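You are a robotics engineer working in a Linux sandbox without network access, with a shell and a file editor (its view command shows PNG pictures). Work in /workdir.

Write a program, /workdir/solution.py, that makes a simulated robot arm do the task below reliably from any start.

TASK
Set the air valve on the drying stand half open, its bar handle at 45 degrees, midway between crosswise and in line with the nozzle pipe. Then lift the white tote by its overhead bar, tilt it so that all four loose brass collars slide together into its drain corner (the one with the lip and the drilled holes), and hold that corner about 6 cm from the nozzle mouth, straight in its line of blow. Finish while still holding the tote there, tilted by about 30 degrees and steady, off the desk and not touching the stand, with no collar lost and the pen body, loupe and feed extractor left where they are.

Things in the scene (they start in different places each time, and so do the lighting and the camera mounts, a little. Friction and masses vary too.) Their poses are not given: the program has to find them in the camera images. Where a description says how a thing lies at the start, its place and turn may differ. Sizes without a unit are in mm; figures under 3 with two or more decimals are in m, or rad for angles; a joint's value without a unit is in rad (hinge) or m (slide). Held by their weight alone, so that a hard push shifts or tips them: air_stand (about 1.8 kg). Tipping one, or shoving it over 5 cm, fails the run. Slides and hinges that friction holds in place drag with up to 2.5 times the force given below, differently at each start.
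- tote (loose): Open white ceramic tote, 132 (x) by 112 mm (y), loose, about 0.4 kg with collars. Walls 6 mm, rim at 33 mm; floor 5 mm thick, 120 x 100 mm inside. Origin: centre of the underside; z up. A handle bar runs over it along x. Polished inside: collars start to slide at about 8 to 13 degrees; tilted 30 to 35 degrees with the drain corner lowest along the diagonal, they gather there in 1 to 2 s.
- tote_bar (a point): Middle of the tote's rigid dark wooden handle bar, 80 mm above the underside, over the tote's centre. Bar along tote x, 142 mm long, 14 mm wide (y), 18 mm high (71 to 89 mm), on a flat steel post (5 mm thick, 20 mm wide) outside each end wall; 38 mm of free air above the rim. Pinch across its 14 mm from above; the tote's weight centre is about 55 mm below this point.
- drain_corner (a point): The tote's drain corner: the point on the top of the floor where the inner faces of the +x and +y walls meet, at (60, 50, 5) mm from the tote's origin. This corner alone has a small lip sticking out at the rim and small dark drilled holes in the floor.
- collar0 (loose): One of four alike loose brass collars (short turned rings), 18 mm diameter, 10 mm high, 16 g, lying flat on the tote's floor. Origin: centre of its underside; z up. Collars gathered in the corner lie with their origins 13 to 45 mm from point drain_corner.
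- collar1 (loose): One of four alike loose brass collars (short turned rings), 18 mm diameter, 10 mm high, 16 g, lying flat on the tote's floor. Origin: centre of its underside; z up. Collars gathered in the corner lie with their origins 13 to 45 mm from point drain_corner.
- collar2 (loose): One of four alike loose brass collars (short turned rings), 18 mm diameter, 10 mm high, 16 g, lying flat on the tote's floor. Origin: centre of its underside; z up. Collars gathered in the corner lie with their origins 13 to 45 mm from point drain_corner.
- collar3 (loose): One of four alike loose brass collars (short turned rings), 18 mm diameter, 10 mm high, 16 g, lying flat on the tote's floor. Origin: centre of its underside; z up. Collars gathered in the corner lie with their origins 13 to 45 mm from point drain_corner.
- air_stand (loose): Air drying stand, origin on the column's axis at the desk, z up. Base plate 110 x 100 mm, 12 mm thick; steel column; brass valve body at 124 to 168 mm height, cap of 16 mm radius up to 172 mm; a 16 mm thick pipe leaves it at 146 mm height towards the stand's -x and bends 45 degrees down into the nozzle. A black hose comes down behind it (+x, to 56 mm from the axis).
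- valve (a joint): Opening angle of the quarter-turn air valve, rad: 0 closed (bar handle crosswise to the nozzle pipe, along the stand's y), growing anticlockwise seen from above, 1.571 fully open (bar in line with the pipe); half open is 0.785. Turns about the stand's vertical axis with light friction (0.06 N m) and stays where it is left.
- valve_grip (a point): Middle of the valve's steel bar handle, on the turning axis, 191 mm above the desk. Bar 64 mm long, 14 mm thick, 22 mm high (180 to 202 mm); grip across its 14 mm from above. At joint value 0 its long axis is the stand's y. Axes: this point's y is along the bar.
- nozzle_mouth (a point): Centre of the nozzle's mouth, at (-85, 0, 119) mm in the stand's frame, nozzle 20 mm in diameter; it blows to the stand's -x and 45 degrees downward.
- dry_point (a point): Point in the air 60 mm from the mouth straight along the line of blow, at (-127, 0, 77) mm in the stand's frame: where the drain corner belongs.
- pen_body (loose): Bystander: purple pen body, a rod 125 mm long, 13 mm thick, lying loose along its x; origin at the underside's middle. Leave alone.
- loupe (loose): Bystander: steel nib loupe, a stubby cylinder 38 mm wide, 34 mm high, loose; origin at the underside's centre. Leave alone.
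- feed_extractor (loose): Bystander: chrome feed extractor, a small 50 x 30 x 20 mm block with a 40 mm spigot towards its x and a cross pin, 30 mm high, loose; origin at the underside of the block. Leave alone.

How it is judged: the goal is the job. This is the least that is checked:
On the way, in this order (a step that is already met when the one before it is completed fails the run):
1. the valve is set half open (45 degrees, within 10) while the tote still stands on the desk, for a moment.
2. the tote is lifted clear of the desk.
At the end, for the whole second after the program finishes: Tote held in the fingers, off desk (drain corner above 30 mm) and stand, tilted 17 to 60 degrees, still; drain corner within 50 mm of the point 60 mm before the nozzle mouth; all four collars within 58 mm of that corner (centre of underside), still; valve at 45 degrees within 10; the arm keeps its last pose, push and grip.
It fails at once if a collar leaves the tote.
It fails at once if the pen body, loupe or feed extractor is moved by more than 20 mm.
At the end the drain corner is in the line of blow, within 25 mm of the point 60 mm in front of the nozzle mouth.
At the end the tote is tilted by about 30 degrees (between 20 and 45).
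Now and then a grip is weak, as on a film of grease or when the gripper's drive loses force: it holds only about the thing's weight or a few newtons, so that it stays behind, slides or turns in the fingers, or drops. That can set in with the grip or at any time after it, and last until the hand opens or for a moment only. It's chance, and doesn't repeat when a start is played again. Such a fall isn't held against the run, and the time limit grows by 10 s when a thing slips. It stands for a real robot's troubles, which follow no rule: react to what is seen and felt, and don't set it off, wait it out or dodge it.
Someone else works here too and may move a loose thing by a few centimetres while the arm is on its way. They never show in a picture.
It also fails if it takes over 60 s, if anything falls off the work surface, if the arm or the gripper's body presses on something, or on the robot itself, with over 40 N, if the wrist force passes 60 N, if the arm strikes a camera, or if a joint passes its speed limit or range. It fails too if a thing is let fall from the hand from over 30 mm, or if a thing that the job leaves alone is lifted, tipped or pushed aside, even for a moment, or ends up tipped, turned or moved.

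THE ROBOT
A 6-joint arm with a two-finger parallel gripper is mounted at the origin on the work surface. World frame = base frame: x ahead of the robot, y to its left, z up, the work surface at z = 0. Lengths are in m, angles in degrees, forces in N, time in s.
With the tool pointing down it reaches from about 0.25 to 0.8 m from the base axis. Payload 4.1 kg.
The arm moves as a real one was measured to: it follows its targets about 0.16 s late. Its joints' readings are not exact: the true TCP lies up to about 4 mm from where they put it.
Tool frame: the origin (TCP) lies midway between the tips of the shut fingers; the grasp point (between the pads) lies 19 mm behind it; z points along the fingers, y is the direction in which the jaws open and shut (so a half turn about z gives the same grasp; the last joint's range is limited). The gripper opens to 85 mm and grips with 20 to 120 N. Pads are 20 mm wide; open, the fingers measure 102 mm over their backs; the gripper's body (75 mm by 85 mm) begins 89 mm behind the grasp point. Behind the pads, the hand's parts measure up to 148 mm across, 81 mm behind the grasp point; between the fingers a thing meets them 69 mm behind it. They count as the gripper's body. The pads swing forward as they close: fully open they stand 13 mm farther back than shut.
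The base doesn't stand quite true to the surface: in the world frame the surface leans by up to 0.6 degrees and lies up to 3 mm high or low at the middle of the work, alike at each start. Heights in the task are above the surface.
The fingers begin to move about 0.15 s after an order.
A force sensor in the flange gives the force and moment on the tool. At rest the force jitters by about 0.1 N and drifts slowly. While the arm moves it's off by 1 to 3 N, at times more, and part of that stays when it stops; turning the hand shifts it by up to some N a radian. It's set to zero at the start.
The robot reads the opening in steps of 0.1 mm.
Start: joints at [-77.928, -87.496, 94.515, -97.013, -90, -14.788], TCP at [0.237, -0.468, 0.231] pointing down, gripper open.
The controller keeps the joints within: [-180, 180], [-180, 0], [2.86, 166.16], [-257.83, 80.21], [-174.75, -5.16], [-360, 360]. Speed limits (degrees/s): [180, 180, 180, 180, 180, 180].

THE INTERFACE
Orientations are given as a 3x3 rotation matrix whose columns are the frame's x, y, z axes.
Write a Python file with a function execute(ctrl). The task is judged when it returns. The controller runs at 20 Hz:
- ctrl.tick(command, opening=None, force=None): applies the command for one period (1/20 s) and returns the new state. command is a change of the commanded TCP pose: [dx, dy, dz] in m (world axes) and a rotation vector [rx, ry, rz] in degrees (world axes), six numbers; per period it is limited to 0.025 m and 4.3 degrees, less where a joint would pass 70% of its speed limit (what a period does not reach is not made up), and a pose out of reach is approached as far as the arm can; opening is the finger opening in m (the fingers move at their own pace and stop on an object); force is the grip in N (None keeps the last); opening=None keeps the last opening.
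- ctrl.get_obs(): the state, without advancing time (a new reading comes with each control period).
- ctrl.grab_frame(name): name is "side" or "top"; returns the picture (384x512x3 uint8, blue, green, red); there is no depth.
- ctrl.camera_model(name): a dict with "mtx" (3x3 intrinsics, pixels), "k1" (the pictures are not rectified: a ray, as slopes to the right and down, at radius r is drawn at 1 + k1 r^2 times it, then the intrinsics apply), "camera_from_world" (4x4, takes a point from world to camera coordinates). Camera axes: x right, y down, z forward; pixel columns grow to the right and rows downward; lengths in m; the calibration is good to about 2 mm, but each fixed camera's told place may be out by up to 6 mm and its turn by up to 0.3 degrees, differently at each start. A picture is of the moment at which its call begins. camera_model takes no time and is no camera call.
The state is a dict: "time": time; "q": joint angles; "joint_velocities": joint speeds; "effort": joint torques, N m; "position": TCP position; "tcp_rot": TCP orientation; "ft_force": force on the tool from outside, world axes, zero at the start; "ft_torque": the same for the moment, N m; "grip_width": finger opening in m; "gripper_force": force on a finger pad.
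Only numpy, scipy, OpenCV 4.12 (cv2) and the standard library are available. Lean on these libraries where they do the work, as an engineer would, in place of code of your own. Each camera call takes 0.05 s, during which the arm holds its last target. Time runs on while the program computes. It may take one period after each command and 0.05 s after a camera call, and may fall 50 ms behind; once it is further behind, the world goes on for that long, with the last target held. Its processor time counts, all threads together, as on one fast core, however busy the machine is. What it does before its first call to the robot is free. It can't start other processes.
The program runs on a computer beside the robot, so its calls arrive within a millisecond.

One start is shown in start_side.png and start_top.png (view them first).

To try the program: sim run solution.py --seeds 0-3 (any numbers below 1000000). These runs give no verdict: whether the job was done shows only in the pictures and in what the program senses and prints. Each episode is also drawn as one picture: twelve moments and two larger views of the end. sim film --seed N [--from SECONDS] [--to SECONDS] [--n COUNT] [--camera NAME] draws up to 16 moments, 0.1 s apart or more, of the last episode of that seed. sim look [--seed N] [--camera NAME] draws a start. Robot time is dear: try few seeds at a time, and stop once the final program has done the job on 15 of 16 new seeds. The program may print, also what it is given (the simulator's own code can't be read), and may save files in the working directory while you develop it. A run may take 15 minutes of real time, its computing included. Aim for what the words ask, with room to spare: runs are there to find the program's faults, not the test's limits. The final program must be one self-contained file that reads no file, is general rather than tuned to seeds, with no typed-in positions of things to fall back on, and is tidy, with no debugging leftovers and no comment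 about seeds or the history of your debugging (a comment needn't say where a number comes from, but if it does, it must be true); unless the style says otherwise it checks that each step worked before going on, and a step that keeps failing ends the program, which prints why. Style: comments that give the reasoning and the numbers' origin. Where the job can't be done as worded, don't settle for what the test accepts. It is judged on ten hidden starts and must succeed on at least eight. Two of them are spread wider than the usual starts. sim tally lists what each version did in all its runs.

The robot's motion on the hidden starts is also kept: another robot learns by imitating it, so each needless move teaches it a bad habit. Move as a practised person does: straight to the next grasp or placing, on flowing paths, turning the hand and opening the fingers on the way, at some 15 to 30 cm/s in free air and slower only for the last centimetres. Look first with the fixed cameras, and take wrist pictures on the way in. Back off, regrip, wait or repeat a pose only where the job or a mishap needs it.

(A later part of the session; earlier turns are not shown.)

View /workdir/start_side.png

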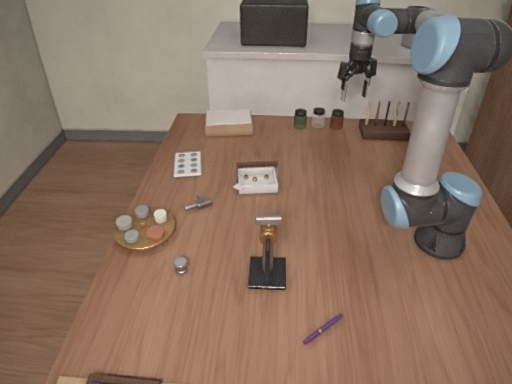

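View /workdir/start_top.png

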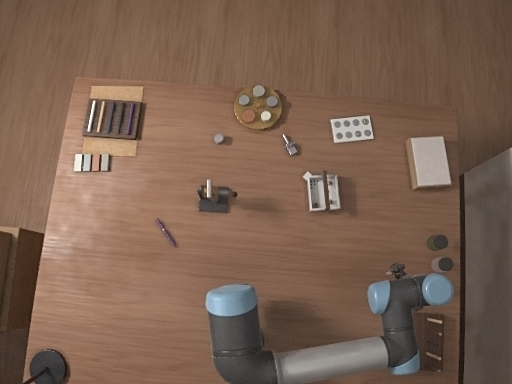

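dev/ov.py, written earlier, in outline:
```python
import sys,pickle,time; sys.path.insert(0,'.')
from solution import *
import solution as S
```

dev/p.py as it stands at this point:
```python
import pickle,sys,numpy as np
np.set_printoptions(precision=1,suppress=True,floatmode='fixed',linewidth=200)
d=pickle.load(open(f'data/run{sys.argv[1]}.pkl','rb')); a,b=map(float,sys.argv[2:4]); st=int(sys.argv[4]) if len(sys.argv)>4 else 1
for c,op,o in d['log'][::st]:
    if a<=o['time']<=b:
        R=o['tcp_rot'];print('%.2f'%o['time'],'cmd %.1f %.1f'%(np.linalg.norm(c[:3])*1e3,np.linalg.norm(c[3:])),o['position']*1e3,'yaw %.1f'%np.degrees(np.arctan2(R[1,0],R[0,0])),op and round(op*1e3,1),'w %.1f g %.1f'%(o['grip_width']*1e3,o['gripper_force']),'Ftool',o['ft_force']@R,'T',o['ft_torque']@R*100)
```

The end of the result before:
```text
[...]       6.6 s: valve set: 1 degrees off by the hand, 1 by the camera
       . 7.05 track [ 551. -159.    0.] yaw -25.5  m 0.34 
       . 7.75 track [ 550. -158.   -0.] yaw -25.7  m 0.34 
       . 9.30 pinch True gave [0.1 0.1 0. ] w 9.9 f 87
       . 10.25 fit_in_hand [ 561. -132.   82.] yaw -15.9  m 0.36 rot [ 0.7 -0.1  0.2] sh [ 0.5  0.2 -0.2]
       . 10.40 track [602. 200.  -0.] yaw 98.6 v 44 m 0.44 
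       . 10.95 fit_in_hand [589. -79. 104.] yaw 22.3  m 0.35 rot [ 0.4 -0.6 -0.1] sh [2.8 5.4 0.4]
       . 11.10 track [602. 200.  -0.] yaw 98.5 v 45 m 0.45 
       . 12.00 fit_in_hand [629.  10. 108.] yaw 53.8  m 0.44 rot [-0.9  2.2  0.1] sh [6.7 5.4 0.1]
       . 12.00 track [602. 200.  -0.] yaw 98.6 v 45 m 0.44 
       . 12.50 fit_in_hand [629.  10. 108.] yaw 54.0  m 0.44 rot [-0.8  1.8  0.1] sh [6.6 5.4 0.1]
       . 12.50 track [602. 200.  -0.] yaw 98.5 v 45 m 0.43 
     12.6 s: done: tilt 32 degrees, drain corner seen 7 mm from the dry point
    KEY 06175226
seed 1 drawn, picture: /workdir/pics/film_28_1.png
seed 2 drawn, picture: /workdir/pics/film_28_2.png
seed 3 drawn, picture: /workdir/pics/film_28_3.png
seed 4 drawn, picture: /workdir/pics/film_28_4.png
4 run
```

```bash
cd /workdir; cat > dev/ov2.py <<'E'
import sys; sys.path.insert(0,'dev')
from ov import *
def load(s,tp,tf):
    d=pickle.load(open(f'data/run{s}.pkl','rb')); C={n:Camera(m) for n,m in d['M'].items()}
    fr=d['frames']; V=[View(C[n],f,o) for n,o,f in fr[:2]]
    st=F(search(V,0.,[]))
    for k in(0,1): V[k].camera.shift+=st.slides[k]
    to=F(search(V,None,[st]))
    o=[o for c,op,o in d['log'] if o['time']>tp-.01][0]; hand=frame(o['position'],o['tcp_rot'])
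    grip=np.linalg.inv(hand)@on_desk(hand,np.pi*round((yaw_of(to.pose)-yaw_of(hand))/np.pi))
    n,o,f=[x for x in fr if x[1]['time']<tf+.01][-1]; v=View(C[n],f,o)
    return v,f,grip,F(track([v],st,[]))
CASES=((1,9.65,12.7),(2,10.15,13.55),(3,10.65,14.25),(4,9.3,12.0))
if __name__=='__main__':
  rows=[]
  for c in CASES:
    v,f,grip,s2=load(*c)
    h=F(fit_in_hand([v],grip,[s2])); e=Thing(v.tool@grip); e.slides=np.zeros((1,2))
    rows.append(np.vstack([overlay(v,f,e,0,[s2],draw=0),overlay(v,f,e,0,[s2]),overlay(v,f,h,0,[s2])]))
  cv2.imwrite('pics/o.png',np.hstack(rows))
E
python3 dev/ov2.py; python3 dev/p.py 2 3.0 4.7;python3 dev/p.py 2 16.3 17.5; mkdir -p keep; cp data/run[1-4].pkl keep/
```

View /workdir/pics/o.png

```text
3.00 cmd 13.0 0.0 [447.9 176.8 246.5] yaw 19.5 60.0 w 60.0 g 0.0 Ftool [ 0.2 -1.0 -0.6] T [-2.1  2.5  0.1]
3.10 cmd 22.0 0.0 [455.1 199.5 246.9] yaw 19.8 60.0 w 60.0 g 0.0 Ftool [ 0.5 -2.0  0.5] T [-2.1  1.2  0.1]
3.15 cmd 9.1 0.0 [458.4 209.7 246.7] yaw 19.8 60.0 w 60.0 g 0.0 Ftool [ 0.1 -0.4 -1.3] T [-8.9 -4.5 -0.2]
3.20 cmd 9.1 0.0 [462.2 221.0 245.9] yaw 19.8 60.0 w 60.0 g 0.0 Ftool [-0.4 -1.8 -1.2] T [5.3 7.7 0.9]
3.25 cmd 10.3 0.0 [465.6 231.3 243.4] yaw 19.9 60.0 w 60.0 g 0.0 Ftool [-0.2 -2.2 -1.1] T [8.3 8.5 0.4]
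3.30 cmd 10.5 0.0 [468.4 240.0 239.1] yaw 19.9 60.0 w 60.0 g 0.0 Ftool [ 0.4 -1.1 -1.5] T [8.4 9.2 0.9]
3.35 cmd 8.7 0.0 [470.6 247.1 232.8] yaw 19.9 60.0 w 60.0 g 0.0 Ftool [ 1.1 -1.1 -1.6] T [ 8.0  8.8 -0.2]
3.40 cmd 7.0 0.0 [472.2 252.4 225.1] yaw 19.9 60.0 w 60.0 g 0.0 Ftool [ 0.6 -2.4 -0.7] T [7.0 8.9 0.2]
3.45 cmd 5.4 0.0 [473.3 256.2 217.3] yaw 19.9 34.0 w 60.0 g 0.0 Ftool [ 0.5 -3.2 -0.2] T [ 5.5  6.7 -0.2]
3.50 cmd 4.2 0.0 [474.0 258.8 210.0] yaw 19.9 34.0 w 60.0 g 0.0 Ftool [ 0.4 -2.3 -0.1] T [3.2 6.2 0.2]
3.55 cmd 3.3 0.0 [474.4 260.4 203.6] yaw 19.9 34.0 w 60.0 g 0.0 Ftool [ 1.0 -2.2  0.2] T [0.9 4.4 0.3]
3.60 cmd 2.6 0.0 [474.7 261.4 198.2] yaw 19.9 34.0 w 54.0 g 0.0 Ftool [ 0.1 -1.8 -0.1] T [0.2 3.6 0.6]
3.65 cmd 2.0 0.0 [474.8 262.0 193.9] yaw 19.9 34.0 w 46.6 g 0.0 Ftool [ 0.0 -1.2  0.5] T [-1.0  3.5 -0.4]
3.70 cmd 1.4 0.0 [475.4 261.7 190.7] yaw 19.9 34.0 w 39.2 g 3.8 Ftool [-0.5  7.3 -8.3] T [-261.6  -10.4    6.8]
3.75 cmd 0.0 0.0 [475.7 261.9 188.2] yaw 19.8 34.0 w 34.3 g 3.1 Ftool [-0.8  3.2 -6.6] T [-184.9  -11.3    5.7]
3.80 cmd 0.0 0.0 [475.3 262.4 186.0] yaw 19.9 34.0 w 34.0 g 0.5 Ftool [ 0.3 -1.6 -1.2] T [-25.3   1.6   0.4]
3.85 cmd 0.0 0.0 [475.3 262.5 184.6] yaw 19.9 32.0 w 34.0 g 1.0 Ftool [-0.2  0.1 -2.8] T [-67.7  -0.9   1.4]
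3.90 cmd 0.4 0.0 [475.3 262.5 184.0] yaw 19.9 30.0 w 34.0 g 1.1 Ftool [-0.1  0.4 -2.7] T [-71.4  -4.0   1.9]
3.95 cmd 0.5 0.0 [475.3 262.4 183.6] yaw 19.9 28.0 w 34.0 g 0.9 Ftool [ 0.2 -0.0 -2.5] T [-59.1  -1.7   1.3]
4.00 cmd 0.3 0.0 [475.6 262.0 183.6] yaw 19.8 26.0 w 32.1 g 2.1 Ftool [-0.1  2.0 -4.8] T [-126.7  -12.5    3.7]
4.05 cmd 1.0 0.0 [475.9 261.7 183.7] yaw 19.8 24.0 w 30.2 g 2.0 Ftool [ 0.6  3.2 -3.7] T [-129.4    8.8    1.9]
4.10 cmd 1.0 0.0 [476.0 261.3 183.7] yaw 19.8 22.0 w 28.2 g 1.4 Ftool [ 0.7  1.7 -3.3] T [-94.3  13.4   1.9]
4.15 cmd 1.0 0.0 [476.3 260.7 183.6] yaw 19.8 20.0 w 26.1 g 1.8 Ftool [ 0.1  1.7 -4.3] T [-112.3    9.8    3.1]
4.20 cmd 1.0 0.0 [476.5 260.0 183.6] yaw 19.8 18.0 w 24.1 g 1.7 Ftool [ 0.1  1.9 -4.4] T [-116.0   11.6    3.1]
4.25 cmd 1.0 0.0 [476.8 259.1 183.6] yaw 19.8 16.0 w 22.2 g 1.5 Ftool [ 0.8  1.9 -3.6] T [-108.6   15.3    2.0]
4.30 cmd 1.0 0.0 [477.1 258.3 183.6] yaw 19.8 14.0 w 20.1 g 1.4 Ftool [ 1.1  1.6 -3.3] T [-94.7  15.0   1.7]
4.35 cmd 1.0 0.0 [477.5 257.4 183.6] yaw 19.8 12.0 w 18.1 g 1.3 Ftool [ 0.8  1.0 -3.0] T [-84.7  14.7   1.8]
4.40 cmd 0.8 0.0 [477.8 256.5 183.5] yaw 19.8 10.0 w 16.2 g 1.2 Ftool [ 0.9  0.8 -2.9] T [-80.1  15.6   0.9]
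4.45 cmd 0.7 0.0 [478.1 255.7 183.5] yaw 19.8 8.0 w 14.1 g 4.5 Ftool [ 0.7 -1.5 -6.0] T [-21.4   5.5   8.1]
4.50 cmd 0.0 0.0 [478.2 255.3 183.6] yaw 19.9 6.0 w 12.6 g 26.0 Ftool [-0.3 -6.5 -7.9] T [112.6 -17.1   9.8]
4.55 cmd 0.0 0.0 [478.3 255.1 183.8] yaw 19.9 0.0 w 11.7 g 40.9 Ftool [-0.6 -7.8 -9.0] T [165.0 -29.6   5.5]
4.60 cmd 0.0 0.3 [478.3 254.9 183.7] yaw 19.9 0.0 w 11.7 g 40.9 Ftool [-0.6 -8.2 -9.1] T [180.9 -28.4   2.4]
4.65 cmd 0.0 0.9 [478.4 254.7 183.7] yaw 20.0 0.0 w 11.7 g 40.9 Ftool [-0.4 -7.7 -8.6] T [173.1 -23.1   4.4]
4.70 cmd 0.0 1.5 [478.4 254.5 183.7] yaw 20.2 0.0 w 11.7 g 40.9 Ftool [-1.1 -6.7 -9.2] T [144.0 -36.4   9.8]
16.30 cmd 9.1 0.0 [ 550.9 -213.4  127.5] yaw -55.6 0.0 w 9.7 g 88.6 Ftool [ 1.4 -1.1  2.9] T [ -9.4 130.0   0.9]
16.35 cmd 7.4 0.0 [ 551.4 -221.9  122.8] yaw -55.8 0.0 w 9.7 g 88.6 Ftool [ 2.6 -0.9  1.9] T [-12.7 135.6   1.3]
16.40 cmd 5.8 0.0 [ 551.9 -229.4  117.5] yaw -55.8 0.0 w 9.7 g 88.6 Ftool [ 3.5 -0.3  3.1] T [-15.7 141.9   0.1]
16.45 cmd 4.5 0.0 [ 552.3 -235.5  112.1] yaw -55.9 0.0 w 9.7 g 88.6 Ftool [3.1 0.7 4.3] T [-17.2 144.3   1.2]
16.50 cmd 3.5 0.0 [ 552.5 -240.1  106.9] yaw -55.9 0.0 w 9.7 g 88.6 Ftool [3.6 0.4 3.9] T [-16.1 144.9   0.5]
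16.55 cmd 2.7 0.0 [ 552.7 -243.4  102.3] yaw -55.9 0.0 w 9.7 g 88.6 Ftool [3.3 0.6 3.9] T [-15.0 142.1   0.1]
16.60 cmd 2.1 0.0 [ 552.8 -245.5   98.3] yaw -55.9 0.0 w 9.7 g 88.6 Ftool [2.8 0.7 3.8] T [-12.4 140.1  -0.5]
16.65 cmd 1.7 0.0 [ 552.9 -246.9   94.8] yaw -55.9 0.0 w 9.7 g 88.5 Ftool [2.7 0.1 4.0] T [-11.3 137.5  -0.0]
16.70 cmd 0.1 0.0 [ 552.9 -247.7   92.1] yaw -55.9 0.0 w 9.7 g 88.5 Ftool [2.0 0.6 4.2] T [ -9.4 136.2   0.6]
16.75 cmd 0.0 0.0 [ 552.9 -248.2   90.0] yaw -55.9 0.0 w 9.7 g 88.5 Ftool [2.2 0.7 4.0] T [ -8.8 135.1   0.9]
16.80 cmd 0.0 0.0 [ 552.9 -248.5   88.7] yaw -55.9 0.0 w 9.7 g 88.5 Ftool [2.2 0.5 4.4] T [ -8.1 132.1  -1.1]
16.85 cmd 0.0 0.0 [ 552.9 -248.6   88.0] yaw -55.9 0.0 w 9.7 g 88.5 Ftool [2.2 0.1 3.9] T [ -7.6 130.5  -1.5]
16.90 cmd 1.0 0.0 [ 553.0 -248.7   87.7] yaw -55.9 0.0 w 9.7 g 88.5 Ftool [1.8 0.3 3.3] T [ -8.0 128.6  -0.8]
16.95 cmd 2.0 0.0 [ 553.0 -248.7   87.3] yaw -55.9 0.0 w 9.7 g 88.5 Ftool [2.0 0.1 3.5] T [ -7.4 125.9  -0.8]
17.00 cmd 2.0 0.0 [ 553.1 -248.8   86.6] yaw -55.9 0.0 w 9.7 g 88.5 Ftool [ 2.5 -0.1  3.7] T [ -5.9 126.0  -1.0]
17.05 cmd 2.0 0.0 [ 553.1 -248.8   85.3] yaw -55.9 0.0 w 9.7 g 88.5 Ftool [ 1.8 -0.1  3.7] T [ -6.2 126.7   0.4]
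17.10 cmd 2.0 0.0 [ 553.1 -248.8   83.8] yaw -55.9 0.0 w 9.7 g 88.5 Ftool [ 1.4 -0.8  4.2] T [ -6.8 128.2   1.7]
17.15 cmd 2.0 0.0 [ 553.2 -248.6   82.3] yaw -55.9 0.0 w 9.7 g 90.6 Ftool [ -8.4  -3.2 -11.0] T [  61.2 -147.5   19.6]
17.20 cmd 0.0 0.0 [ 553.5 -248.4   81.5] yaw -55.9 0.0 w 9.7 g 92.9 Ftool [-21.2  -3.8 -28.7] T [  48.3 -517.0   25.8]
17.25 cmd 0.0 0.0 [ 553.7 -248.2   81.3] yaw -55.9 0.0 w 9.7 g 94.2 Ftool [-29.1  -2.4 -39.1] T [  -4.2 -742.9   24.7]
17.30 cmd 0.0 0.0 [ 553.7 -248.2   81.1] yaw -55.9 0.0 w 9.7 g 94.7 Ftool [-32.9  -1.4 -43.9] T [ -27.5 -850.6   24.7]
17.35 cmd 0.0 0.0 [ 553.8 -248.2   81.1] yaw -55.8 60.0 w 9.7 g 95.0 Ftool [-34.9  -1.3 -46.2] T [ -38.9 -906.0   25.8]
17.40 cmd 0.0 0.0 [ 553.8 -248.2   81.0] yaw -55.8 60.0 w 9.7 g 95.1 Ftool [-35.8  -0.8 -47.3] T [ -45.3 -935.3   25.3]
17.45 cmd 0.0 0.0 [ 553.8 -248.2   81.0] yaw -55.8 60.0 w 9.7 g 95.2 Ftool [-36.2  -0.9 -47.9] T [ -47.7 -949.0   26.3]
17.50 cmd 0.0 0.0 [ 554.0 -248.5   80.4] yaw -55.8 60.0 w 15.6 g 0.0 Ftool [ 0.2 -2.2 -1.9] T [29.2 59.7 -1.3]
```

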